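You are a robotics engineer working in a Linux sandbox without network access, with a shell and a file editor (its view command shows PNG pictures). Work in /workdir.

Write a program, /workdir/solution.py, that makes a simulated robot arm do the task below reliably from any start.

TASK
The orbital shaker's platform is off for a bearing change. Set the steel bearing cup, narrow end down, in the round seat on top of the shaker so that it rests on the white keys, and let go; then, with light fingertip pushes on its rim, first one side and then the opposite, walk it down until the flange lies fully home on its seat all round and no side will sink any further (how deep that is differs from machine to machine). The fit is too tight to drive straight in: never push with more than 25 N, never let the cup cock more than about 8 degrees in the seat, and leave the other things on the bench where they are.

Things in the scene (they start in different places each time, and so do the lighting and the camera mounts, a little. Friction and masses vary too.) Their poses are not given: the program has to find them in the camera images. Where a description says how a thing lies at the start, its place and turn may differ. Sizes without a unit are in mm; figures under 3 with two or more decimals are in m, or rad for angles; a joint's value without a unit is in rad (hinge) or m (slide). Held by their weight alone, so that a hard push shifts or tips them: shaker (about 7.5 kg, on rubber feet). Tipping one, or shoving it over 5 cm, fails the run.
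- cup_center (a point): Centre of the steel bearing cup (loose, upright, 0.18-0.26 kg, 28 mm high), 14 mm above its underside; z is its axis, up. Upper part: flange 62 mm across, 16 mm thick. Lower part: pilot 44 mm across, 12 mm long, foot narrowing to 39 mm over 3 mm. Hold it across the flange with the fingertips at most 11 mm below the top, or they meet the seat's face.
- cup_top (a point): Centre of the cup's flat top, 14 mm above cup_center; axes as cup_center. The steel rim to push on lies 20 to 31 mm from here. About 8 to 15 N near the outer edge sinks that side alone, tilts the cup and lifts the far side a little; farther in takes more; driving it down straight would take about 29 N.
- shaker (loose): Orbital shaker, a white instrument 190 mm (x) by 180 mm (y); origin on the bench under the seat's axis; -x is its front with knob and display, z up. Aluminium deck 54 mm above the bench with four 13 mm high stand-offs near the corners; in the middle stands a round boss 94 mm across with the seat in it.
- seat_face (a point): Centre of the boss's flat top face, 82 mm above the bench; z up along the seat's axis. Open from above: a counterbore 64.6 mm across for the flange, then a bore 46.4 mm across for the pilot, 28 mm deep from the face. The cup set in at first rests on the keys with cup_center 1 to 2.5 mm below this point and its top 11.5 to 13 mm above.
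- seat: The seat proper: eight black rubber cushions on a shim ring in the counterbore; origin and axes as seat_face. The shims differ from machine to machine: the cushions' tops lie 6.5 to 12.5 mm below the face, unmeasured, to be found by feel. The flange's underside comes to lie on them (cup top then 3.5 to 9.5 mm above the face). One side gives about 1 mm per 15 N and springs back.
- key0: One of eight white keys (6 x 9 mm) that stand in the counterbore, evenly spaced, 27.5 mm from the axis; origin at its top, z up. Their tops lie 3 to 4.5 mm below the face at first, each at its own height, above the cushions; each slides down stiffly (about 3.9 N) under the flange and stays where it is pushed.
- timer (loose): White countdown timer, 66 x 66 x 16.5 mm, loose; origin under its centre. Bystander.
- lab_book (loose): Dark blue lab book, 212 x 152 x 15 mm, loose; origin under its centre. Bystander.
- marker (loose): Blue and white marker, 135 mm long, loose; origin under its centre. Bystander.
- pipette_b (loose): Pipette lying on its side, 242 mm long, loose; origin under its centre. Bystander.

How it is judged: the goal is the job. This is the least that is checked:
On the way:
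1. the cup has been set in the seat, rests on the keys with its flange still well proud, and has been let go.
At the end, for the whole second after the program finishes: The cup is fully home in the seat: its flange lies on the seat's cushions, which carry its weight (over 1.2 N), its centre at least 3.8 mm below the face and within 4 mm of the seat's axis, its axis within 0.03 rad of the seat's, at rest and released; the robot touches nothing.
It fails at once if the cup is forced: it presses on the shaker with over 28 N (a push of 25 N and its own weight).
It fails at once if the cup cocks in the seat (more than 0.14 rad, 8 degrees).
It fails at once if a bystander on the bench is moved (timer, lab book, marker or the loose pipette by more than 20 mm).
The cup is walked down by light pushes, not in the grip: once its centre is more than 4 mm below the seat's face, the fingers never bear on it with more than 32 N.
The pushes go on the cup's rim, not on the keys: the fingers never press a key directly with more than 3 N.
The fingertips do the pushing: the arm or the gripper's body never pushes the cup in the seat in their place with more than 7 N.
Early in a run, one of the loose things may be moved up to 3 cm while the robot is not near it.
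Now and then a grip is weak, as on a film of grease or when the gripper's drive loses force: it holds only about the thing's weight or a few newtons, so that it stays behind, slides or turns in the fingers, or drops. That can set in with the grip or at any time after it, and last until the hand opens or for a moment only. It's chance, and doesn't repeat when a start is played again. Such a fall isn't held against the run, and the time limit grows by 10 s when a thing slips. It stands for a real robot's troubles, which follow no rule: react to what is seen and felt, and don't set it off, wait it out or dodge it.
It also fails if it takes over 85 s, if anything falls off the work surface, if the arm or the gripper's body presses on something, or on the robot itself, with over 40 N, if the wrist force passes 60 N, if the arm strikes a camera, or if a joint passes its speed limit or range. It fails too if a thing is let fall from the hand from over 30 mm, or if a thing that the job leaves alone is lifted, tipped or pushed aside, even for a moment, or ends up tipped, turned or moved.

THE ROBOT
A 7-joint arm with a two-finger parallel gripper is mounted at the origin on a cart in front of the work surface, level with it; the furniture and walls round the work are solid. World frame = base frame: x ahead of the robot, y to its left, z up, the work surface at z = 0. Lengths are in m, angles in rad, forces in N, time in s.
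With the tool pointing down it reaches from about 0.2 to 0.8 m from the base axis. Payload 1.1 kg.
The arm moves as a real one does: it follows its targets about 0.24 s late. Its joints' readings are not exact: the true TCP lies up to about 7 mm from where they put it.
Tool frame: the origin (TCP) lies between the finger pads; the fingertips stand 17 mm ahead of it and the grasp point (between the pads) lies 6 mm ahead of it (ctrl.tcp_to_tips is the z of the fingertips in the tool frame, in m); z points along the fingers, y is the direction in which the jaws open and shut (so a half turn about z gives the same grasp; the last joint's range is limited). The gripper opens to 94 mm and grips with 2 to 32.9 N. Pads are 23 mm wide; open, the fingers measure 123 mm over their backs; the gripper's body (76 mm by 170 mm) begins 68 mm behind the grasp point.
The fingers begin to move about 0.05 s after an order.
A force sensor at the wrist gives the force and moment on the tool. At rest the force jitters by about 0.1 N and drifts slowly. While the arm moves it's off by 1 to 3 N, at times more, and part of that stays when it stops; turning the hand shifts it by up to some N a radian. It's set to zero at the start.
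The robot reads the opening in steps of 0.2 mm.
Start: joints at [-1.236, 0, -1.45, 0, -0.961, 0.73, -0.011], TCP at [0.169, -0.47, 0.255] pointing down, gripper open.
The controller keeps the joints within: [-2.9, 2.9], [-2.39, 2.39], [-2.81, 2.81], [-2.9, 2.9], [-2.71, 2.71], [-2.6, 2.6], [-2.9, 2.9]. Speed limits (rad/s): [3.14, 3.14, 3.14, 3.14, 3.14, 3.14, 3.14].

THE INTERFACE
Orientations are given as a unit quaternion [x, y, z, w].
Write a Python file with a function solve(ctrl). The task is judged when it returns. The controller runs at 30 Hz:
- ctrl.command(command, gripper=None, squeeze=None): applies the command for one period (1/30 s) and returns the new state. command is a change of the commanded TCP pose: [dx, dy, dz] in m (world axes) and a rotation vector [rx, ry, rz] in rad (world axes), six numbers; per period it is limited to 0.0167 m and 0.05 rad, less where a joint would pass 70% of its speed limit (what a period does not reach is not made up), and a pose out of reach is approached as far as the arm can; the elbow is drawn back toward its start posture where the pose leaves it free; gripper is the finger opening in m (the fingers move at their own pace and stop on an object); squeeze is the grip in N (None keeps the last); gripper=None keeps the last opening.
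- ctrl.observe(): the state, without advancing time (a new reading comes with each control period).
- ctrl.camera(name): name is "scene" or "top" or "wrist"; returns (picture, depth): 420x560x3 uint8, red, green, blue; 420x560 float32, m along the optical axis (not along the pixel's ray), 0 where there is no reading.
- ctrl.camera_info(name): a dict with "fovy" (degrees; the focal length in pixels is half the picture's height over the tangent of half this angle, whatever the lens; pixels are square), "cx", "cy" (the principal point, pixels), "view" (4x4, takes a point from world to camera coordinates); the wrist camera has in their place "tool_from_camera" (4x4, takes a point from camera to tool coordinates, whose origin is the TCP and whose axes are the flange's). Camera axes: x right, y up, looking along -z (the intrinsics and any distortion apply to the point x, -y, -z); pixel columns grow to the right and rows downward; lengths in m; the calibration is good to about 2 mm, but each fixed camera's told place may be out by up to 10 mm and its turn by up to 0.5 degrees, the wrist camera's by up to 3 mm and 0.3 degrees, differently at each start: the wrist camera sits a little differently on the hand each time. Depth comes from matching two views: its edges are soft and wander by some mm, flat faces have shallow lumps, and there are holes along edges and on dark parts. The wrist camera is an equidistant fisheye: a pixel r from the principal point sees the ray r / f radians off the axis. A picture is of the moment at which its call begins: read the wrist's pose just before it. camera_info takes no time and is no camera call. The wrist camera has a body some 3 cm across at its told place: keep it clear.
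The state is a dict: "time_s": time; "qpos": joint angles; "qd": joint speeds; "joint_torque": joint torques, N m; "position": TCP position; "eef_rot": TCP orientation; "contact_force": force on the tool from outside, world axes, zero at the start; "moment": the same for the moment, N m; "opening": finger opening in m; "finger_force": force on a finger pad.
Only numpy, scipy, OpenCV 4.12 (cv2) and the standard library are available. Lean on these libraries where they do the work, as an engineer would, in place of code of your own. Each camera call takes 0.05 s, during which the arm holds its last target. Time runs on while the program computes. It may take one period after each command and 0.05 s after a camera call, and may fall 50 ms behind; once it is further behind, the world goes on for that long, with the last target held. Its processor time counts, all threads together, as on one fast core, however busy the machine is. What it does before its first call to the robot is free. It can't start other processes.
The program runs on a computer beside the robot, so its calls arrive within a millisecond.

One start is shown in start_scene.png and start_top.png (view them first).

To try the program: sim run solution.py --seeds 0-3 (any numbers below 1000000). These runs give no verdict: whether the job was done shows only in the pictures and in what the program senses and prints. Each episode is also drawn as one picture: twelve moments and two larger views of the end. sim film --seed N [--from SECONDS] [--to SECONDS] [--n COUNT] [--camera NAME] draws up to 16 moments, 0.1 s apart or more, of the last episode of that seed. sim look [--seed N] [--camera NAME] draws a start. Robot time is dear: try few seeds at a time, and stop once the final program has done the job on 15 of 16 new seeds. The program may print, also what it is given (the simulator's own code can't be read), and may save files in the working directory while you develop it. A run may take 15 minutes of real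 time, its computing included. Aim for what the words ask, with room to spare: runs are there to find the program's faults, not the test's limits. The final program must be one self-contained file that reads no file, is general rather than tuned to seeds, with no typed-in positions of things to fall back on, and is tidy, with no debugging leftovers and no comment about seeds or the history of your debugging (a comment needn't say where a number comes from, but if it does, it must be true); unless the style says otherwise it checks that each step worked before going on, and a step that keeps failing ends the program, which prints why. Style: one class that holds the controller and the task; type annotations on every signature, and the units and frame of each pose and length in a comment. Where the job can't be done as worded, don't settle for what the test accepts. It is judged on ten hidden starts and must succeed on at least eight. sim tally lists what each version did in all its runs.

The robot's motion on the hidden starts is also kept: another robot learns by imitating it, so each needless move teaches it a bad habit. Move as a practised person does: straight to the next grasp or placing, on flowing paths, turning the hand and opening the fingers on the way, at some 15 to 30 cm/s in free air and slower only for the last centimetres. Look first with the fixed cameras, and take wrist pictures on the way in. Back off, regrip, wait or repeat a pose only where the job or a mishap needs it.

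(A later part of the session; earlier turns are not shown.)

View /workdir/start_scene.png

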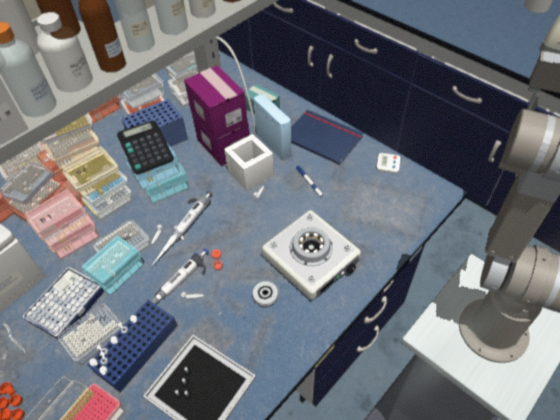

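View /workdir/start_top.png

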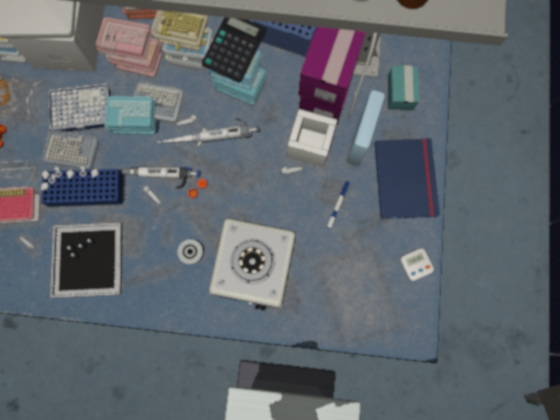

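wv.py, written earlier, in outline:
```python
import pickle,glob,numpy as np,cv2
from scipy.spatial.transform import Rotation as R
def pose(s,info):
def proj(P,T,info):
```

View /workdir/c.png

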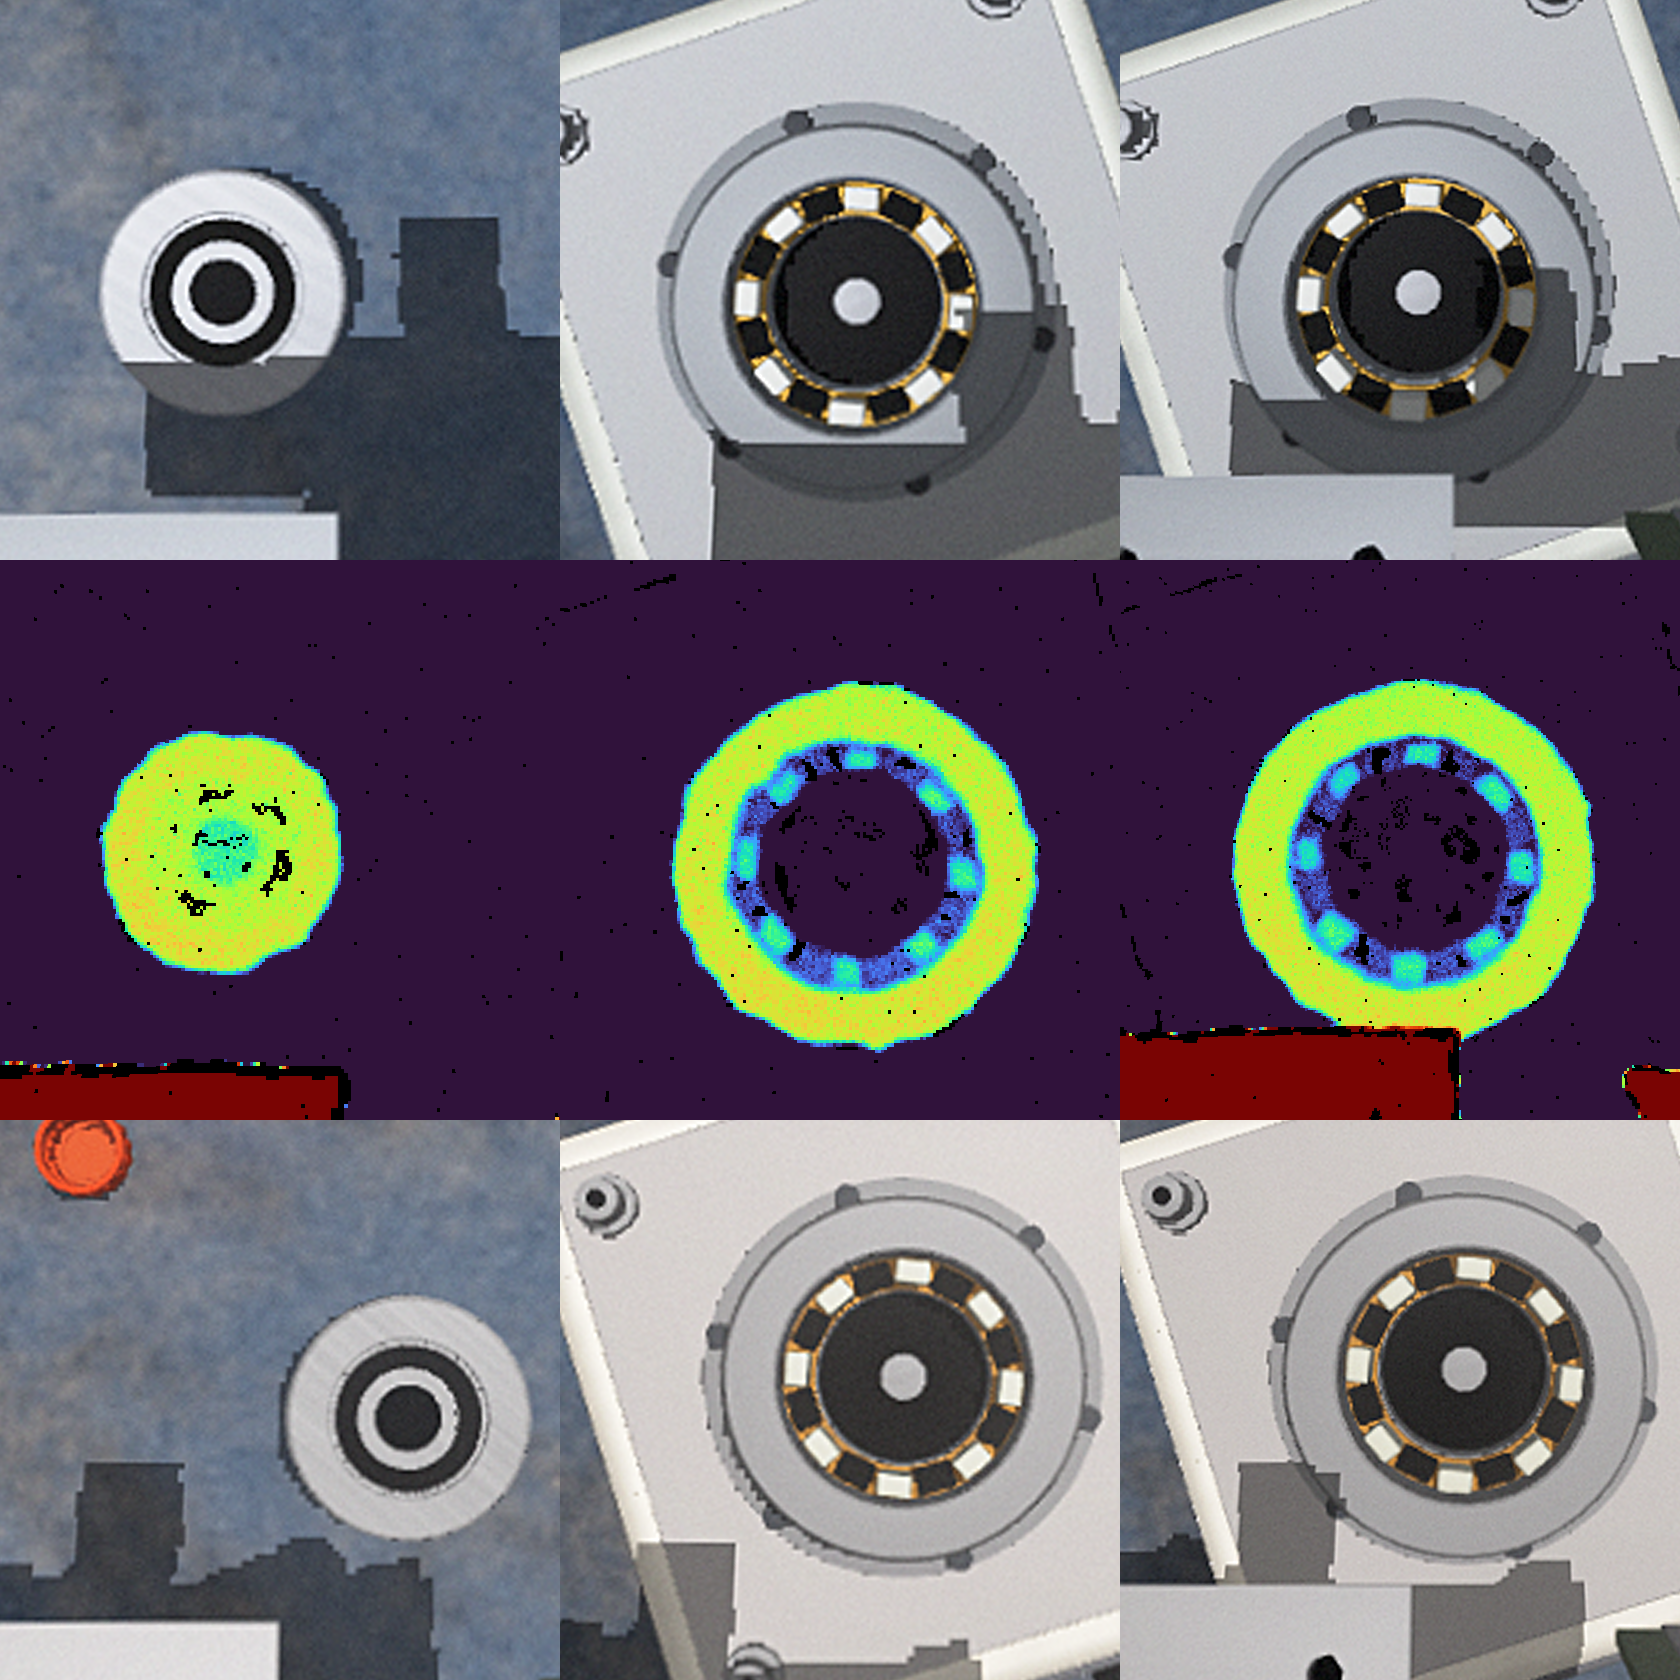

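```bash
cd /workdir; cat > v5.py <<'E'
from wv import *
from scipy import signal,optimize
S=[]
for f in sorted(glob.glob('data/p*.pkl')):
    d=pickle.load(open(f,'rb'));(im,dep),info=d['wrist']
    P=cloud(dep,info['tool_from_camera'],info)*1e3
    g=cv2.cvtColor(im,cv2.COLOR_RGB2GRAY).astype('f')
    bg=cv2.morphologyEx(g,cv2.MORPH_CLOSE,np.ones((21,21)))
    near=cv2.erode(((cv2.medianBlur(dep,5)<.07)&(cv2.medianBlur(dep,5)>0)).astype('u1'),np.ones((3,3)))
    n,l,st,c=cv2.connectedComponentsWithStats(((g<.5*bg)).astype('u1'))
    hs=[(c[i],st[i]) for i in range(1,n) if 40<st[i,4]<200 and 110<c[i,0]<280 and 220<c[i,1]<300 and max(st[i,2:4])<18]
    print([ (np.round(a,1).tolist(),int(b[4])) for a,b in hs])
    out=[]
    for a,b in sorted(hs,key=lambda h:h[0][0]):
        u,v=np.round(a).astype(int);w=dep[v-14:v+15,u-14:u+15];dd=np.full_like(dep,np.median(w[w>0]))
        Q=cloud(dd,info['tool_from_camera'],info).astype('f');out.append(cv2.getRectSubPix(Q,(1,1),tuple(a))[0,0]*1e3)
    out=np.array(out);print(out.ravel(),np.linalg.norm(out[0]-out[-1]));S.append(out.mean(0))
    m=(dep>0)&(P[...,1]<-35)&(P[...,1]>-80)&(P[...,2]<25)&(P[...,2]>-60)&(abs(P[...,0])<25)
    Q=P[m]
    if len(S)<3:
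      for z in range(-60,24,6):
        q=Q[(Q[:,2]>=z)&(Q[:,2]<z+6)]
        if len(q)>10:print('  z',z,len(q),'x',np.percentile(q[:,0],[3,30,97]),'y',np.percentile(q[:,1],[3,97]))
print(np.mean(S,0),np.std(S,0))
d=pickle.load(open(sorted(glob.glob('data/q*.pkl'))[1],'rb'));L=d['log']
t=np.array([s['time_s'] for s in L]);c=np.array([s['cmd'] for s in L]);p=np.array([s['position'] for s in L])
tt=np.arange(0,8,.002)
def sim(x):
    u=c[np.clip(np.searchsorted(t,tt),0,len(t)-1),1]-c[0,1]
    y=signal.lsim(([1],np.polymul([x[1],1],[x[2],1])),u,tt)[1]
    return np.interp(t[t<8]-x[0],tt,y)+c[0,1]-p[t<8,1]
r=optimize.least_squares(sim,[.05,.12,.06],diff_step=.01);print(r.x*1e3,r.fun.std())
E
python3 v5.py
```

```text
[([157.5, 267.2], 90), ([242.5, 269.9], 122)]
[-48.61   7.36 -83.78 -48.6   -8.62 -83.79] 15.982553
  z -60 467 x [-11.2  -10.22   4.36] y [-62.47 -55.81]
  z -54 495 x [-10.87  -9.9    8.43] y [-62.92 -55.81]
  z -48 463 x [-10.65  -9.44   9.62] y [-64.07 -55.98]
  z -42 390 x [-10.74  -9.46  10.39] y [-64.35 -55.94]
  z -36 1074 x [-10.44  -7.38  10.31] y [-61.1  -48.25]
  z -30 538 x [-10.81  -9.68  12.84] y [-62.47 -47.75]
  z -24 425 x [-10.7   -9.6   18.29] y [-62.54 -47.53]
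  z -18 353 x [-10.3   -9.46  10.51] y [-61.79 -47.73]
  z -12 309 x [-10.04  -9.48   9.81] y [-62.8  -47.54]
  z -6 285 x [-10.25  -9.61  12.24] y [-61.82 -47.72]
  z 0 255 x [-10.54  -9.66  10.17] y [-67.8  -48.11]
  z 6 214 x [-10.82  -9.71   9.29] y [-61.7  -48.31]
  z 12 74 x [-10.34  -9.24  14.14] y [-66.67 -48.43]
  z 18 40 x [-8.48 -7.34 19.56] y [-74.35 -49.95]
[([158.9, 267.9], 103), ([246.9, 269.4], 127)]
[-49.46   6.25 -85.74 -49.59  -9.63 -85.6 ] 15.883695
  z -60 508 x [-12.43 -11.31   4.91] y [-63.78 -56.07]
  z -54 499 x [-12.28 -11.05   7.44] y [-63.89 -56.15]
  z -48 474 x [-12.2  -10.71   9.62] y [-64.02 -56.06]
  z -42 421 x [-12.21 -10.8    9.87] y [-63.5  -55.96]
  z -36 1157 x [-11.82  -9.61   9.  ] y [-60.63 -48.25]
  z -30 485 x [-12.03 -11.13  14.06] y [-62.83 -47.95]
  z -24 409 x [-11.79 -11.16  10.51] y [-63.2  -47.84]
  z -18 359 x [-11.6  -11.    14.28] y [-62.   -47.92]
  z -12 341 x [-11.7  -11.15   9.1 ] y [-62.42 -47.72]
  z -6 256 x [-11.8  -11.12   7.95] y [-62.59 -47.96]
  z 0 255 x [-12.2  -11.12   6.93] y [-64.47 -48.05]
  z 6 179 x [-11.65 -10.93  13.32] y [-65.52 -48.15]
  z 12 45 x [-10.81  -9.73  13.88] y [-75.18 -48.76]
  z 18 21 x [-8.16 -7.58 14.17] y [-69.14 -49.58]
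[([152.2, 259.3], 101), ([240.4, 261.0], 138)]
[-51.09   7.33 -85.72 -51.15  -8.57 -85.55] 15.902104
[([143.1, 263.4], 104), ([228.2, 266.1], 128)]
[-49.74   9.74 -84.8  -49.8   -6.3  -84.84] 16.04456
[([156.8, 249.5], 101), ([240.6, 250.7], 117)]
[-51.44   7.74 -82.02 -51.53  -8.21 -81.95] 15.952405
[([158.0, 243.9], 103), ([244.4, 245.7], 125)]
[-52.85   7.06 -82.71 -52.81  -9.02 -82.76] 16.080881
[-50.56  -0.41 -84.11] [1.4  1.05 1.4 ]
[ 99.15 158.23   0.28] 0.0012708975657298707
scipy/signal/_ltisys.py:1970: RuntimeWarning: overflow encountered in matmul
  xout[i] = xout[i-1] @ Ad + U[i-1] @ Bd0 + U[i] @ Bd1
scipy/signal/_ltisys.py:1972: RuntimeWarning: overflow encountered in matmul
  yout = squeeze(xout @ C.T) + squeeze(U @ D.T)
scipy/signal/_ltisys.py:1972: RuntimeWarning: invalid value encountered in matmul
  yout = squeeze(xout @ C.T) + squeeze(U @ D.T)
scipy/optimize/_lsq/trf.py:527: RuntimeWarning: overflow encountered in dot
  cost_new = 0.5 * np.dot(f_new, f_new)
```

```bash
cd /workdir; cat > solution.py <<'E'
"""Set the bearing cup in the shaker's seat and walk it home with fingertip pushes.

Lengths are in m, angles in rad, forces in N and times in s. Poses are in the world
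(base) frame unless a comment says "tool frame". The hand always points straight down;
its "heading" is the world azimuth of the side that carries the camera (tool -x).
"""
from __future__ import annotations

from collections import deque
from typing import Any, Callable, NamedTuple

import cv2
import numpy as np
from scipy.spatial.transform import Rotation

cv2.setNumThreads(1)

DT = 1 / 30                      # s, control period
UP = np.array([0.0, 0.0, 1.0])   # world

# The cup and the seat, m.
CUP_HEIGHT = 0.028
CUP_RADIUS = 0.031
DECK_Z = 0.054                   # above the bench
FACE_Z = 0.082                   # above the bench
KEY_RADIUS = 0.0275              # from the seat's axis
KEY_DEPTH = 0.00375              # key tops below the face at first, mid-range
PROUD_ON_KEYS = 0.0125           # cup top above the face when first set in
PROUD_AT_HOME = (0.0035, 0.0095)  # cup top above the face when home, least and most

# The hand, m, tool frame.
BRACKET_HOLES = np.array([-0.0505, 0.0, -0.084])  # midpoint of the bracket's front holes
TIP_HALF_SIZE = np.array([0.010, 0.010])          # closed fingertips, along x and y
GRIP_DEPTH = 0.009               # fingertips below the cup's top
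OPENING = 0.086                  # jaws, on the way to the cup
SQUEEZE = 28.0                   # N

# Free motion.
SPEED = 0.28                     # m/s
ACCELERATION = 0.9               # m/s^2
TURN_RATE = 1.2                  # rad/s

# Walking the cup down.
PUSH_RADIUS = 0.024              # m, from the cup's axis to the fingertips' inner edge
FIRST_STEP = 0.0012              # m, sink of the first two pushes
STEP = 0.0019                    # m, sink of a side below the two sides next to it
FIRM = 18.0                      # N, a side that bears this has stopped sinking
MAX_PUSHES = 24


class TaskError(RuntimeError):
    """A step failed and cannot be made good."""


class View(NamedTuple):
    """One picture and the camera that took it."""

    shade: np.ndarray    # logarithm of the brightness, so that shadows keep their contrast
    depth: np.ndarray    # m along the optical axis, 0 without a reading
    pose: np.ndarray     # 4x4, camera to world, m
    focal: float         # pixels
    centre: np.ndarray   # principal point (column, row), pixels
    fisheye: bool


def ahead(heading: float) -> np.ndarray:
    """Horizontal unit vector (world) at an azimuth in rad."""
    return np.array([np.cos(heading), np.sin(heading), 0.0])


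def azimuth(vector: np.ndarray) -> float:
    """Azimuth in rad of a world vector."""
    return float(np.arctan2(vector[1], vector[0]))


def wrap(angle: float, period: float = 2 * np.pi) -> float:
    """The angle in rad brought within half a period of zero."""
    return (angle + period / 2) % period - period / 2


def grid(half: float, cell: float) -> tuple[np.ndarray, np.ndarray]:
    """x and y offsets in m of a square grid; rows run along x, columns along y."""
    steps = np.arange(-round(half / cell), round(half / cell) + 1, dtype=np.float32) * cell
    x, y = np.meshgrid(steps, steps, indexing="ij")
    return x, y


def project(view: View, points: np.ndarray) -> tuple[np.ndarray, np.ndarray]:
    """Columns and rows at which world points (m) appear."""
    local = (points - view.pose[:3, 3]) @ view.pose[:3, :3]
    off_axis = np.hypot(local[..., 0], local[..., 1]) + 1e-9
    if view.fisheye:
        scale = view.focal * np.arctan2(off_axis, -local[..., 2]) / off_axis
    else:
        scale = view.focal / -local[..., 2]
    return ((view.centre[0] + scale * local[..., 0]).astype(np.float32),
            (view.centre[1] - scale * local[..., 1]).astype(np.float32))


def unproject(view: View, cols: np.ndarray, rows: np.ndarray, depth: np.ndarray) -> np.ndarray:
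    """World points (m) of pixels at given depths (m)."""
    x, y = (cols - view.centre[0]) / view.focal, (view.centre[1] - rows) / view.focal
    if view.fisheye:
        angle = np.hypot(x, y) + 1e-9
        x, y = x * np.tan(angle) / angle, y * np.tan(angle) / angle
    return np.stack([x * depth, y * depth, -depth], -1) @ view.pose[:3, :3].T + view.pose[:3, 3]


def rectify(view: View, centre: np.ndarray, half: float, cell: float) -> tuple[np.ndarray, np.ndarray]:
    """Resample a view on a level grid about `centre` (world, m).

    Returns the shade and the world height (m, NaN without a reading) of what is seen there.
    """
    x, y = grid(half, cell)
    cols, rows = project(view, centre + np.stack([x, y, np.zeros_like(x)], -1))
    shade = cv2.remap(view.shade, cols, rows, cv2.INTER_LINEAR, borderMode=cv2.BORDER_REPLICATE)
    depth = cv2.remap(view.depth, cols, rows, cv2.INTER_NEAREST)
    height = np.where(depth > 0, unproject(view, cols, rows, depth)[..., 2], np.nan)
    return shade, height.astype(np.float32)


def band_pass(image: np.ndarray, cell: float, blur: float) -> np.ndarray:
    """Keep the detail a few times `blur` (m) in size of an image with cells of `cell` (m)."""
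    image = image.astype(np.float32)
    return cv2.GaussianBlur(image, (0, 0), blur / cell) - cv2.GaussianBlur(image, (0, 0), 4 * blur / cell)


def match(image: np.ndarray, pattern: np.ndarray) -> np.ndarray:
    """Normalised correlation of a pattern centred on each cell; -1 where it does not fit."""
    score = cv2.matchTemplate(image, pattern.astype(np.float32), cv2.TM_CCOEFF_NORMED)
    return np.pad(score, len(pattern) // 2, constant_values=-1.0)


def peak(score: np.ndarray, cell: float) -> tuple[np.ndarray, float]:
    """Offset (world, m) of the best score from the grid's centre, to part of a cell, and that score."""
    row, col = np.unravel_index(np.argmax(score[1:-1, 1:-1]), np.subtract(score.shape, 2))
    patch = score[row:row + 3, col:col + 3]
    shift = [np.clip((c - a) / (2 * (2 * b - a - c) + 1e-9), -0.5, 0.5) for a, b, c in (patch[:, 1], patch[1])]
    offset = (np.array([row, col]) + 1 + shift - len(score) // 2) * cell
    return np.append(offset, 0.0), float(patch[1, 1])


def cup_pattern(cell: float) -> np.ndarray:
    """The cup's top from above: steel, with the bearing's dark bore and seal."""
    radius = np.hypot(*grid(0.022, cell))
    edges = np.array([0.008, 0.0125, 0.0182])  # m
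    return np.interp(radius, (edges[:, None] + [-cell / 2, cell / 2]).ravel(), [0, 1, 1, 0, 0, 1])


def key_pattern(cell: float, phase: float) -> np.ndarray:
    """The eight white keys from above, the first at azimuth `phase` (rad)."""
    x, y = grid(0.032, cell)
    radius, angle = np.hypot(x, y), wrap(np.arctan2(y, x) - phase, np.pi / 4)
    inside = np.minimum(0.003 - abs(radius * np.cos(angle) - KEY_RADIUS), 0.0045 - abs(radius * np.sin(angle)))
    keys = np.clip(inside / cell + 0.5, 0, 1)
    band = np.clip((0.003 - abs(radius - KEY_RADIUS)) / cell + 0.5, 0, 1)
    return keys - band * keys.sum() / band.sum()


def fit_ring(view: View, centre: np.ndarray, inner: float, outer: float) -> tuple[float, np.ndarray] | None:
    """Fit a plane to the ring between two radii (m) about `centre` (world, m).

    Returns its world height (m) at the centre and its slopes along x and y, or None if it is not seen.
    """
    x, y = grid(outer, 0.001)
    height = rectify(view, centre, outer, 0.001)[1]
    ring = (np.hypot(x, y) > inner) & (np.hypot(x, y) < outer)
    seen = ring & (abs(height - centre[2]) < 0.014)
    if seen.sum() < 0.5 * ring.sum():
        return None
    basis, z = np.c_[np.ones(seen.sum()), x[seen], y[seen]], height[seen]
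    plane = np.array([np.median(z), 0.0, 0.0])
    for tolerance in (0.005, 0.002, 0.0015):  # m
        close = abs(basis @ plane - z) < tolerance
        plane = np.linalg.lstsq(basis[close], z[close], rcond=None)[0]
    return float(plane[0]), plane[1:]


def locate_cup(view: View, guess: np.ndarray, reach: float) -> np.ndarray | None:
    """Centre of the cup's top (world, m) in a wrist view, within `reach` (m) of a guess."""
    top = guess.copy()
    for cell, search in ((0.001, reach), (0.0005, 0.006)):
        shade = rectify(view, top, search + 0.023, cell)[0]
        offset, score = peak(match(shade, cup_pattern(cell)), cell)
        top += offset
        rim = fit_ring(view, top, 0.020, 0.027)
        if rim is None:
            return None
        top += (top - view.pose[:3, 3]) * (rim[0] - top[2]) / (top[2] - view.pose[2, 3])
    return top if score > 0.65 else None


def locate_seat(view: View, guess: np.ndarray, reach: float) -> tuple[np.ndarray, float] | None:
    """Centre of the seat's face (world, m) and a key's azimuth (rad) in a wrist view."""
    cell = 0.002
    height = rectify(view, guess, reach + 0.056, cell)[1]
    level = (abs(height - guess[2]) < 0.012).astype(np.float32)
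    radius = np.hypot(*grid(0.054, cell))
    offset, score = peak(match(level, ((radius > 0.028) & (radius < 0.047))), cell)
    face = guess + offset
    ring = fit_ring(view, face, 0.036, 0.043)
    if score < 0.5 or ring is None:
        return None
    face += (face - view.pose[:3, 3]) * (ring[0] - face[2]) / (face[2] - view.pose[2, 3])
    cell = 0.0005
    x, y = grid(0.038, cell)
    on_keys = abs(np.hypot(x, y) - KEY_RADIUS) < 0.002
    harmonic = np.exp(8j * np.arctan2(y[on_keys], x[on_keys]))
    for _ in range(2):
        shade = rectify(view, face - KEY_DEPTH * UP, 0.038, cell)[0]
        phase = float(np.angle((shade[on_keys] - shade[on_keys].mean()) @ harmonic)) / 8
        offset, score = peak(match(shade, key_pattern(cell, phase)), cell)
        face += offset
    return (face, phase) if score > 0.2 else None


class BearingFitter:
    """The controller and the task: pick the cup, set it in the seat, walk it home."""

    def __init__(self, ctrl: Any) -> None:
        self.ctrl = ctrl
        self.state: dict[str, Any] = ctrl.observe()
        self.tips: float = ctrl.tcp_to_tips                # m, fingertips below the TCP
        self.target = np.array(self.state["position"])     # commanded TCP, world, m
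        self.attitude = Rotation.from_quat(self.state["eef_rot"])  # commanded, tool to world
        self.heading = azimuth(-self.attitude.as_matrix()[:, 0])   # commanded, rad
        self.wanted_heading = self.heading                 # rad
        self.turn_rate = 0.0                               # commanded, rad/s
        self.velocity = np.zeros(3)                        # commanded, world, m/s
        self.opening = OPENING                             # commanded, m
        self.forces: deque[np.ndarray] = deque(maxlen=6)   # latest wrist forces, world, N
        self.mount = np.array(ctrl.camera_info("wrist")["tool_from_camera"])  # camera to tool, m
        self.cup = np.zeros(3)                             # centre of the cup's top, world, m
        self.seat = np.zeros(3)                            # centre of the seat's face, world, m
        self.key_phase = 0.0                               # azimuth of a key, rad
        self.held = np.zeros(3)                            # centre of the held cup's top, tool frame, m

    # ---- motion ----

    @property
    def position(self) -> np.ndarray:
        """Measured TCP, world, m."""
        return np.array(self.state["position"])

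    def step(self, velocity: np.ndarray) -> None:
        """One period at a TCP velocity (world, m/s), turning toward the wanted heading."""
        error = self.wanted_heading - self.heading
        rate = np.sign(error) * min(TURN_RATE, np.sqrt(6 * abs(error)), abs(error) / (2 * DT))
        self.turn_rate += np.clip(rate - self.turn_rate, -5 * DT, 5 * DT)
        self.heading += self.turn_rate * DT
        attitude = Rotation.from_euler("yz", [np.pi, self.heading])
        turn = (attitude * self.attitude.inv()).as_rotvec()
        self.state = self.ctrl.command(np.r_[velocity * DT, turn], gripper=self.opening, squeeze=SQUEEZE)
        self.target = self.target + velocity * DT
        self.attitude, self.velocity = attitude, velocity
        self.forces.append(np.array(self.state["contact_force"]))

    def steer(self, velocity: np.ndarray) -> None:
        """One period with the velocity brought toward `velocity` (world, m/s) at limited acceleration."""
        change = velocity - self.velocity
        self.step(self.velocity + change * min(1.0, ACCELERATION * DT / (np.linalg.norm(change) + 1e-9)))

    def move(self, goal: np.ndarray, blend: float = 0.0, speed: float = SPEED, onward: float = 0.0) -> None:
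        """Head for `goal` (TCP, world, m) and return `blend` (m) short of it, still moving.

        `onward` (m/s) is the speed with which the goal is to be reached.
        """
        while (distance := np.linalg.norm(goal - self.target)) > max(blend, 0.0002):
            pace = min(speed, np.sqrt(onward ** 2 + ACCELERATION * distance), distance / (2 * DT) + onward)
            self.steer((goal - self.target) / distance * pace)

    def hold(self, until: Callable[[], bool], timeout: float) -> bool:
        """Keep the target until a condition holds; False after `timeout` (s)."""
        for _ in range(round(timeout / DT)):
            if until():
                return True
            self.steer(np.zeros(3))
        return until()

    def force_zero(self) -> np.ndarray:
        """The wrist force (world, N) of the last few periods, as a zero for a coming contact."""
        return np.median(self.forces, axis=0)

    # ---- seeing ----

    def look(self, name: str) -> View:
        """Take a picture with the named camera."""
        info = self.ctrl.camera_info(name)
        if name == "wrist":
            state = self.ctrl.observe()
            tool = np.eye(4)
            tool[:3, :3], tool[:3, 3] = Rotation.from_quat(state["eef_rot"]).as_matrix(), state["position"]
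            pose = tool @ self.mount
        else:
            pose = np.linalg.inv(info["view"])
        picture, depth = self.ctrl.camera(name)
        shade = np.log(cv2.cvtColor(picture, cv2.COLOR_RGB2GRAY).astype(np.float32) + 15)
        focal = len(depth) / 2 / np.tan(np.radians(info["fovy"]) / 2)
        return View(shade, depth, pose, focal, np.array([info["cx"], info["cy"]]), name == "wrist")

    def calibrate_mount(self) -> None:
        """Correct the wrist camera's place on the hand by the two front holes of the hand's bracket."""
        view = self.look("wrist")._replace(pose=self.mount)
        dark = cv2.morphologyEx(view.shade, cv2.MORPH_BLACKHAT, np.ones((21, 21), np.uint8)) > 0.55
        _, _, stats, centroids = cv2.connectedComponentsWithStats(dark.astype(np.uint8))
        holes = []  # tool frame, m
        for (_, _, width, height, area), (col, row) in zip(stats, centroids):
            if area > 40 and max(width, height) < 20:
                patch = view.depth[max(int(row) - 14, 0):int(row) + 15, max(int(col) - 14, 0):int(col) + 15]
                if patch.any():
                    hole = unproject(view, col, row, np.median(patch[patch > 0]))
                    if np.all(abs(hole - BRACKET_HOLES) < [0.006, 0.014, 0.006]):
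                        holes.append(hole)
        if len(holes) == 2:
            self.mount[:3, 3] += BRACKET_HOLES - np.mean(holes, axis=0)
        else:
            print("bracket not recognised: using the wrist camera's told place")

    def survey(self, name: str) -> tuple[np.ndarray, np.ndarray, np.ndarray] | None:
        """Find things with a fixed camera.

        Returns the cup's top, the seat's face and points of what stands round the cup (all world, m).
        """
        view = self.look(name)
        middle, half, cell = np.array([0.5, 0.0, 0.0]), 0.5, 0.004  # the arm's workspace, world, m
        rows, cols = np.mgrid[:view.depth.shape[0]:2, :view.depth.shape[1]:2]
        view = view._replace(depth=cv2.medianBlur(view.depth, 5))
        points = unproject(view, cols, rows, view.depth[::2, ::2])[view.depth[::2, ::2] > 0]
        bench = np.median(points[abs(points[:, 2]) < 0.025, 2])

        def misfit(z: float, profile: np.ndarray) -> tuple[np.ndarray, np.ndarray]:
            """Shade at height z (m) and rms difference (m) between the heights seen and a profile (m)."""
            shade, height = rectify(view, middle + (z + bench) * UP, half, cell)
            height = np.clip(np.nan_to_num(height - bench, nan=-0.03), -0.03, 0.2).astype(np.float32)
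            profile = cv2.GaussianBlur(profile.astype(np.float32), (0, 0), 1.5)
            squares = np.maximum(cv2.matchTemplate(height, profile, cv2.TM_SQDIFF), 0) / profile.size
            return shade, np.pad(np.sqrt(squares), len(profile) // 2, constant_values=1.0)

        boss = np.where(abs(np.hypot(*grid(0.072, cell)) - 0.036) < 0.012, FACE_Z, DECK_Z)
        seat, seat_score = peak(-misfit(FACE_Z, boss)[1], cell)
        shade, rms = misfit(CUP_HEIGHT, CUP_HEIGHT * (np.hypot(*grid(0.040, cell)) < CUP_RADIUS))
        rings = cv2.resize(cup_pattern(cell / 4).astype(np.float32), (11, 11), interpolation=cv2.INTER_AREA)
        cup, cup_score = peak(match(shade, rings) - rms / 0.02, cell)
        if seat_score < -0.015 or cup_score < 0.1:
            return None
        cup, seat, points = middle + cup + CUP_HEIGHT * UP, middle + seat + FACE_Z * UP, points - bench * UP
        distance = np.hypot(*(points - cup)[:, :2].T)
        return cup, seat, points[(distance > 0.040) & (distance < 0.15) & (points[:, 2] > 0.014)]

    # ---- the task ----

    def grasp_heading(self, obstacles: np.ndarray) -> float:
        """The heading (rad) that keeps the hand clear of obstacle points (world, m) with little turning."""
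        radial = azimuth(self.cup)
        preferred = radial + np.clip(wrap(azimuth(self.seat - self.cup) - radial), -0.5, 0.5)
        tip_z = self.cup[2] - GRIP_DEPTH
        # Fingers, body and camera as boxes: middle ahead, half length, half width, underside above the tips (m).
        boxes = ((0.0, 0.012, OPENING / 2 + 0.015, 0.0), (0.0, 0.02, 0.085, 0.06),
                 (0.0, 0.038, 0.085, 0.079), (0.06, 0.035, 0.035, 0.095))

        def cost(heading: float) -> float:
            along = (obstacles - self.cup) @ ahead(heading)
            across = (obstacles - self.cup) @ ahead(heading + np.pi / 2)
            gaps = [np.maximum.reduce([abs(along - middle) - length, abs(across) - width,
                                       tip_z + underside - obstacles[:, 2]]).min(initial=0.03)
                    for middle, length, width, underside in boxes]
            return abs(heading - preferred) - 100 * min(gaps)

        return float(min(preferred + np.radians(np.arange(-90, 91, 7.5)), key=cost))

    def pick(self) -> bool:
        """Come in behind the cup, so that the wrist camera sees it, and grip its flange."""
        back = -ahead(self.wanted_heading)
        self.opening = OPENING
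        self.move(self.cup + 0.055 * back + 0.135 * UP, blend=0.005, onward=0.12)
        seen = locate_cup(self.look("wrist"), self.cup, 0.06)
        if seen is not None:
            self.cup = seen
        self.move(self.cup + 0.030 * back + 0.085 * UP, blend=0.005, onward=0.12)
        again = locate_cup(self.look("wrist"), self.cup, 0.06 if seen is None else 0.012)
        if again is not None:
            self.cup = again
        elif seen is None:
            return False
        grip = self.cup + (self.tips - GRIP_DEPTH) * UP
        self.move(grip + 0.030 * UP, blend=0.010, onward=0.06)
        self.move(grip - 0.0008 * UP, speed=0.10)
        self.hold(lambda: np.linalg.norm(self.position - grip) < 0.003, 0.5)
        self.opening = 0.045
        self.hold(lambda: self.state["finger_force"] > 0.7 * SQUEEZE, 0.8)
        self.held = self.attitude.inv().apply(self.cup - self.position) * [1, 0, 1]
        return abs(self.state["opening"] - 2 * CUP_RADIUS) < 0.003

    def over_seat(self, proud: float) -> np.ndarray:
        """The TCP (world, m) that centres the held cup with its top `proud` (m) above the face."""
        return self.seat + proud * UP - Rotation.from_euler("yz", [np.pi, self.wanted_heading]).apply(self.held)

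    def see_seat(self, reach: float) -> bool:
        """Update the seat from a wrist picture, searching within `reach` (m)."""
        found = locate_seat(self.look("wrist"), self.seat, reach)
        if found is not None:
            self.seat, self.key_phase = found
        return found is not None

    def carry(self) -> None:
        """Lift the cup and bring it over the seat, looking at the seat on the way in."""
        clear = CUP_HEIGHT + 0.025
        lifted = np.append(self.target[:2], self.over_seat(clear)[2])
        self.move(lifted, blend=0.045, onward=0.15)
        self.move(self.over_seat(clear + 0.010) - 0.080 * ahead(self.wanted_heading), blend=0.005, onward=0.08)
        first = self.see_seat(0.06)
        if first:
            self.wanted_heading += wrap(self.key_phase - self.wanted_heading, np.pi / 4)
        self.move(self.over_seat(clear) - 0.045 * ahead(self.wanted_heading), blend=0.003, onward=0.08)
        if not self.see_seat(0.015 if first else 0.06) and not first:
            raise TaskError("the wrist camera does not find the seat")
        self.move(self.over_seat(CUP_HEIGHT + 0.010), blend=0.004, onward=0.02)

    def set_down(self) -> float:
        """Lower the cup until it is borne; returns how far (m) its top then stands above the face."""
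        aim = self.over_seat(PROUD_ON_KEYS)
        zero = self.force_zero()
        trim = np.zeros(3)  # world, m: makes up for the arm's static error
        while self.position[2] > aim[2] - 0.006:
            error = aim - self.position
            if np.hypot(*error[:2]) < 0.002:
                trim = np.clip(trim + 0.08 * error * [1, 1, 0], -0.002, 0.002)
            load = self.state["contact_force"][2] - zero[2]
            if load > 4.5:
                break
            velocity = 10 * (aim + trim - self.target)
            velocity[2] = -np.clip(5 * (self.target[2] - aim[2] - 0.002), 0.008, 0.04)
            self.steer(velocity)
        return PROUD_ON_KEYS + self.position[2] - aim[2]

    def let_go(self) -> None:
        """Open the jaws and lift the fingertips clear of the cup."""
        self.cup = self.position + self.attitude.apply(self.held)
        self.opening = 0.076
        self.step(np.zeros(3))
        self.hold(lambda: self.state["opening"] > 0.066, 0.6)
        self.move(self.cup + (self.tips + 0.014) * UP, blend=0.002)
        self.hold(lambda: self.position[2] - self.tips > self.cup[2] + 0.002, 0.6)

    def push_spot(self, side: int, z: float) -> np.ndarray:
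        """The TCP (world, m) with the fingertips at height z (m) over one of the rim's four sides."""
        outward = ahead(self.wanted_heading + side * np.pi / 2)
        spot = self.seat + (PUSH_RADIUS + TIP_HALF_SIZE[side % 2]) * outward
        return np.append(spot[:2], z + self.tips)

    def push(self, side: int, clear_z: float, goal_z: float) -> tuple[float, bool]:
        """Hop over at `clear_z` and press one side down to `goal_z` (fingertip heights, world, m).

        Returns the height reached (m) and whether the side stood firm before the goal.
        """
        self.move(self.push_spot(side, clear_z), blend=0.003)
        spot = self.push_spot(side, goal_z)
        self.hold(lambda: np.hypot(*(self.position - spot)[:2]) < 0.012, 0.5)
        zero = self.force_zero()
        for _ in range(round(4 / DT)):
            load = self.state["contact_force"] - zero
            left = self.position[2] - spot[2]
            if load[2] > FIRM or left < 0.0001:
                break
            if load[2] < 2.5:
                velocity = 10 * (spot - self.target)
            else:
                velocity = 0.0008 * load
            creep = np.clip(0.001 * (FIRM + 1 - load[2]), 0.003, 0.006)
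            velocity[2] = -np.clip(8 * (self.target[2] - spot[2] + 0.002), creep, 0.04)
            self.step(velocity)
        reached, firm = self.position[2] - self.tips, bool(load[2] > FIRM)
        self.velocity = np.zeros(3)
        self.move(np.append(self.target[:2], reached + self.tips + 0.010), blend=0.002, onward=0.05)
        self.hold(lambda: self.position[2] - self.tips > reached + 0.001, 0.5)
        return reached, firm

    def walk_down(self) -> None:
        """Push opposite sides in turn, a pair of keys at a time, until all four sides stand firm."""
        self.opening = 0.0
        heights = np.full(4, self.cup[2])  # world, m, to which each side has been pushed
        firm_in_a_row = 0
        for count in range(MAX_PUSHES):
            side = (0, 2, 1, 3)[count % 4]
            level = (heights[side - 1] + heights[side - 3]) / 2
            if count == 0:
                self.move(self.push_spot(side, level + 0.010))
                self.hold(lambda: self.state["opening"] < 0.004, 1.0)
            heights[side], firm = self.push(side, level + 0.008, level - (FIRST_STEP if count < 2 else STEP))
            print(f"push {side}: {1e3 * (heights[side] - self.seat[2]):.2f} mm above the face, firm {firm}, t {self.state['time_s']:.1f}")
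            firm_in_a_row = firm_in_a_row + 1 if firm else 0
            if firm_in_a_row >= 4:
                return
        raise TaskError("the cup does not come to a firm seat")

    def inspect(self) -> tuple[float, float]:
        """Draw back and measure the cup in the seat: its top above the face (m) and its tilt (rad)."""
        away = self.seat - 0.055 * ahead(self.wanted_heading) + 0.07 * UP
        self.move(np.append(self.target[:2], away[2]), blend=0.03, onward=0.1)
        self.move(away)
        self.hold(lambda: np.linalg.norm(self.position - away) < 0.006, 0.6)
        view = self.look("wrist")
        top = locate_cup(view, self.seat + 0.008 * UP, 0.012)
        rim = None if top is None else fit_ring(view, top, 0.019, 0.027)
        face = fit_ring(view, self.seat, 0.037, 0.044)
        if rim is None or face is None:
            raise TaskError("the cup is not seen in the seat")
        return rim[0] - face[0], float(np.linalg.norm(rim[1] - face[1]))

    def run(self) -> None:
        """Do the whole job."""
        self.calibrate_mount()
        found = self.survey("top") or self.survey("scene")
        if found is None:
            raise TaskError("the fixed cameras do not find the cup and the shaker")
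        self.cup, self.seat, obstacles = found
        self.wanted_heading = self.grasp_heading(obstacles)
        if not self.pick():
            raise TaskError("no grip")
        self.carry()
        print("proud", self.set_down(), self.seat, self.held, self.state["time_s"])
        self.let_go()
        self.walk_down()
        print("inspect", self.inspect())


def solve(ctrl: Any) -> None:
    """Entry point."""
    try:
        BearingFitter(ctrl).run()
    except TaskError as error:
        print(f"stopped: {error}")
E
cat > off.py <<'E'
import pickle,glob,time,numpy as np,solution as S
np.set_printoptions(precision=2,suppress=True,linewidth=200)
class Fake:
    tcp_to_tips=.017
    def __init__(s,d):s.d=d
    def observe(s):return s.d['state']
    def camera(s,n):return s.d[n][0]
    def camera_info(s,n):return s.d[n][1]
op=S.peak
def pk(a,c):
    r=op(a,c);print(' [%.3f]'%r[1],end='');return r
S.peak=pk
if __name__=='__main__':
  for f in sorted(glob.glob('data/p*.pkl')):
    b=S.BearingFitter(Fake(pickle.load(open(f,'rb'))));m=b.mount.copy();t=time.time();b.calibrate_mount();print((b.mount-m)[:3,3]*1e3,time.time()-t)
    for n in('scene','top'):
        t=time.time();r=b.survey(n)
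        if r: b.cup,b.seat,o=r;print(n,r[0]*1e3,r[1]*1e3,b.grasp_heading(o),time.time()-t)
  for f in sorted(glob.glob('data/q*.pkl')):
    d=pickle.load(open(f,'rb'));F=Fake({'top':d['top']})
    for k,(tag,s,pic) in enumerate(d['pics']):
        F.d.update(state=s,wrist=(pic,d['info']))
        if k==0:b=S.BearingFitter(F);b.calibrate_mount();cup,seat,_=b.survey('top');print();continue
        t=time.time();v=b.look('wrist')
        if tag[0]=='c':r=S.locate_cup(v,cup,.06);print(tag,r*1e3,time.time()-t)
        else:r=S.locate_seat(v,seat,.06);print(tag,r[0]*1e3,r[1],time.time()-t)
E
python3 off.py
```

```text
[-1.91  0.6  -0.23] 0.008357763290405273
 [-0.007] [0.520]scene [ 442.9  -137.07   28.  ] [514.25 231.42  82.  ] 0.19987512007540648 0.02422332763671875
 [-0.004] [0.594]top [ 455.79 -152.     28.  ] [528.54 206.76  82.  ] 0.17810473984182507 0.018213510513305664
[-0.98  1.67  1.66] 0.003198862075805664
 [-0.010] [0.441]scene [ 414.8  -217.95   28.  ] [502.25  96.99  82.  ] 0.01621511841295048 0.02019953727722168
 [-0.005] [0.584]top [ 431.01 -218.52   28.  ] [525.01  79.52  82.  ] 0.030774027947064797 0.021678686141967773
[0.64 0.6  1.62] 0.002938508987426758
 [-0.006] [0.467]scene [373.23 345.69  28.  ] [438.81  75.38  82.  ] 0.24711139373383595 0.018054485321044922
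 [-0.004] [0.730]top [368.07 335.82  28.  ] [438.24  53.91  82.  ] 0.23960775997199002 0.017325639724731445
[-0.73 -1.72  0.82] 0.0034132003784179688
 [-0.008] [0.657]scene [587.8  216.12  28.  ] [449.84  21.42  82.  ] -0.1476609703739134 0.021672725677490234
 [-0.006] [0.638]top [575.38 223.96  28.  ] [444.69  10.46  82.  ] -0.1287987801443135 0.01883530616760254
[ 1.    0.25 -2.01] 0.003581523895263672
 [-0.008] [0.636]scene [536.33 275.25  28.  ] [527.12   9.33  82.  ] -0.025835079775893277 0.018372774124145508
 [-0.006] [0.566]top [533.81 272.68  28.  ] [522.73  -3.83  82.  ] -0.02773793902091748 0.017863988876342773
[ 2.33  0.97 -1.29] 0.0046749114990234375
 [-0.007] [0.468]scene [ 555.76 -138.34   28.  ] [567.03  26.39  82.  ] 0.25604158662151233 0.019040584564208984
 [-0.004] [0.603]top [ 548.01 -141.04   28.  ] [567.77   9.03  82.  ] 1.2953001075489199 0.01999068260192871
 [-0.005] [0.584]
 [0.959] [0.960]cupm [ 422.11 -218.22   28.08] 0.00968790054321289
 [0.961] [0.967]cup [ 422.04 -218.19   28.15] 0.005553722381591797
 [0.891] [0.920]cup2 [ 432.2  -206.05   27.79] 0.005103111267089844
 [0.789] [0.526] [0.526]seatm [520.49  76.25  81.57] -0.06654980778694153 0.00788426399230957
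 [0.787] [0.509] [0.510]seat [520.51  76.45  81.61] -0.06655535101890564 0.007852554321289062
 [0.742] [0.485] [0.487]seat2 [521.24  76.13  81.27] -0.06778528541326523 0.007783412933349609
 [0.639] [0.403] [0.405]seat3 [522.02  75.97  81.26] -0.0603041872382164 0.007961273193359375
 [-0.006] [0.638]
 [0.965] [0.957]cupm [578.21 206.5   25.06] 0.005586147308349609
 [0.953] [0.960]cup [578.3  206.48  25.38] 0.0049893856048583984
 [0.960] [0.961]cup2 [570.   188.22  25.84] 0.004760026931762695
 [0.819] [0.512] [0.512]seatm [450.15  -5.75  79.79] -0.08866510540246964 0.007541179656982422
 [0.809] [0.504] [0.507]seat [450.16  -5.66  79.59] -0.0896475687623024 0.007401227951049805
 [0.801] [0.491] [0.491]seat2 [450.76  -5.84  79.78] -0.08938664197921753 0.007567644119262695
 [0.764] [0.483] [0.488]seat3 [451.06  -5.87  79.95] -0.09010174870491028 0.007652997970581055
```

```bash
cd /workdir; sim film --seed 0 --from 2.6 --to 4.8 --n 12 --camera wrist
```

```text
picture: /workdir/pics/part_0_0.png
```

View /workdir/pics/part_0_0.png

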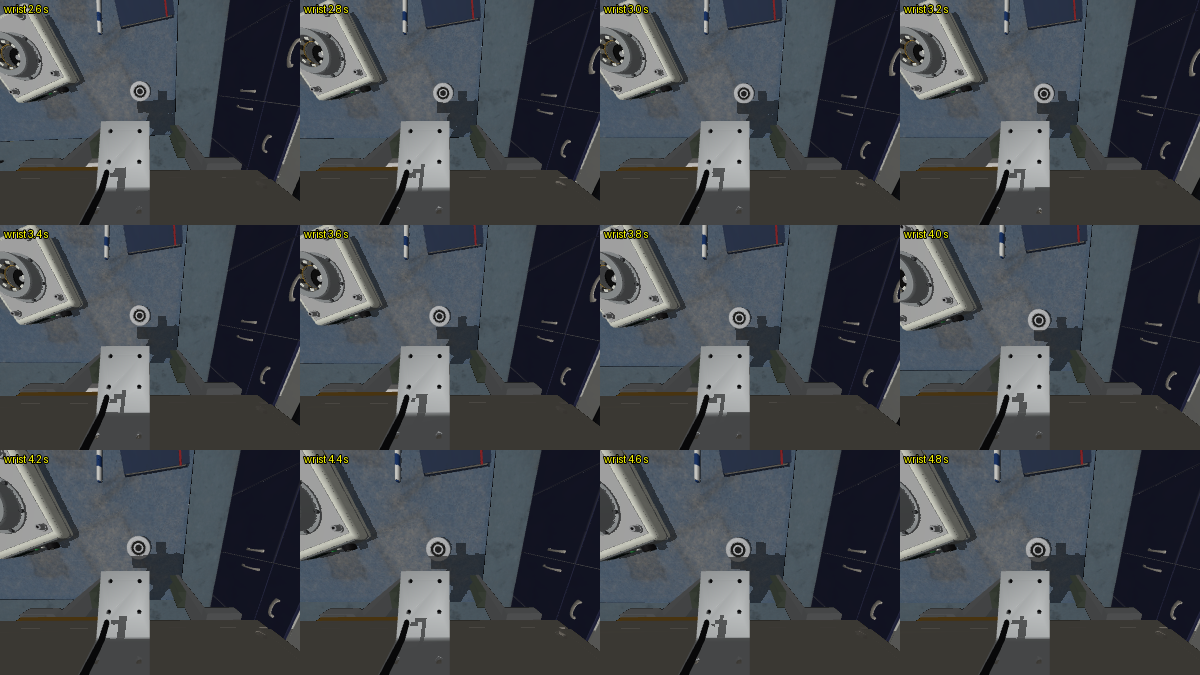

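```bash
cd /workdir; python3 - <<'E'
s=open('solution.py').read()
s=s.replace("self.cup + 0.030 * back + 0.085 * UP, blend=0.005, onward=0.12","self.cup + 0.035 * back + 0.060 * UP, blend=0.005, onward=0.10")
s=s.replace('self.cup, 0.06 if seen is None else 0.012)','self.cup, 0.06)')
s=s.replace("self.see_seat(0.015 if first else 0.06)","self.see_seat(0.06)")
open('solution.py','w').write(s)
E
cat > dev.py <<'E'
import sys,pickle,time,traceback,numpy as np
sys.path.insert(0,'/workdir')
import solution as S
TILT=True
class Rec:
    def __init__(s,c):s.c=c;s.tcp_to_tips=c.tcp_to_tips;s.log=[];s.pics=[];s.b=None;s.tag=''
    def observe(s):return s.c.observe()
    def camera_info(s,n):return s.c.camera_info(n)
    def camera(s,n):
        st=s.c.observe();r=s.c.camera(n);s.pics.append((s.tag,n,st,r,s.b.cup.copy(),s.b.seat.copy()));return r
    def command(s,c,**k):
        st=s.c.command(c,**k);s.log.append(dict(st,cmd=s.b.target+c[:3],tag=s.tag));return st
def solve(ctrl):
    r=Rec(ctrl);b=S.BearingFitter(r);r.b=b;ev=[]
    def wrapm(n):
        f=getattr(b,n)
        def g(*a,**k):
            old=r.tag;r.tag=n;t=b.state['time_s'];o=f(*a,**k);ev.append((n,t,b.state['time_s'],a if n!='grasp_heading' else (),o if n!='survey' else o and o[:2],b.cup.copy(),b.seat.copy(),b.held.copy(),b.wanted_heading));r.tag=old
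            if n=='push' and TILT and a[0]==2: b.look('wrist')
            return o
        setattr(b,n,g)
    for n in('survey','pick','carry','set_down','let_go','push','inspect','see_seat'):wrapm(n)
    try:b.run()
    except S.TaskError as e:print('stopped',e)
    except Exception:print(traceback.format_exc())
    k=r.pics[1][2] if 0 else None
    name='%04d'%(abs(int(ctrl.camera_info('top')['view'][0,3]*1e6))%10000)
    print('log',name)
    pickle.dump(dict(log=r.log,pics=r.pics,ev=ev,mount=b.mount,info={n:ctrl.camera_info(n) for n in('top','scene','wrist')}),open(f'/workdir/data/r{name}.pkl','wb'))
E
time sim run dev.py --seeds 0-1
```

```text
seed 0: ran (37.7 s)
  peaks (forces smoothed over 0.04 s; joint_speed as a share of its limit): {'wrist_N': 22.8, 'joint_speed': 0.21}
  printed:
    proud 0.013229131426926777 [0.52063588 0.07623015 0.08105594] [0.00067616 0.         0.00866229] 7.6
    push 0: 12.12 mm above the face, firm False, t 10.0
    push 2: 12.03 mm above the face, firm False, t 12.2
    push 1: 10.21 mm above the face, firm False, t 14.8
    push 3: 10.18 mm above the face, firm False, t 17.3
    push 0: 8.28 mm above the face, firm False, t 19.6
    push 2: 8.38 mm above the face, firm False, t 21.8
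    push 1: 6.46 mm above the face, firm False, t 24.2
    push 3: 6.47 mm above the face, firm False, t 26.7
    push 0: 5.59 mm above the face, firm True, t 28.9
    push 2: 5.74 mm above the face, firm True, t 30.9
    push 1: 5.84 mm above the face, firm True, t 33.2
    push 3: 5.89 mm above the face, firm True, t 35.4
    inspect (0.006339843191145111, 0.0046099466030337976)
    log 8751
seed 1: ran (36.8 s)
  peaks (forces smoothed over 0.04 s; joint_speed as a share of its limit): {'wrist_N': 22.61, 'joint_speed': 0.24}
  printed:
    proud 0.013281363779613836 [ 0.45071135 -0.00590426  0.07960553] [0.0007733  0.         0.00875597] 9.2333
    push 0: 12.02 mm above the face, firm False, t 12.0
    push 2: 11.96 mm above the face, firm False, t 14.1
    push 1: 10.12 mm above the face, firm False, t 16.4
    push 3: 10.19 mm above the face, firm False, t 18.8
    push 0: 8.27 mm above the face, firm False, t 21.1
    push 2: 8.23 mm above the face, firm False, t 23.1
    push 1: 6.42 mm above the face, firm False, t 25.5
    push 3: 6.41 mm above the face, firm True, t 27.8
    push 0: 5.35 mm above the face, firm True, t 30.2
    push 2: 5.37 mm above the face, firm True, t 32.2
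    push 1: 5.56 mm above the face, firm True, t 34.5
    inspect (0.004722724924213884, 0.0021488263956288244)
    log 3327
seed 0 drawn, picture: /workdir/pics/film_10_0.png
seed 1 drawn, picture: /workdir/pics/film_10_1.png
2 run

real	0m42.976s
user	0m0.032s
sys	0m0.000s
```

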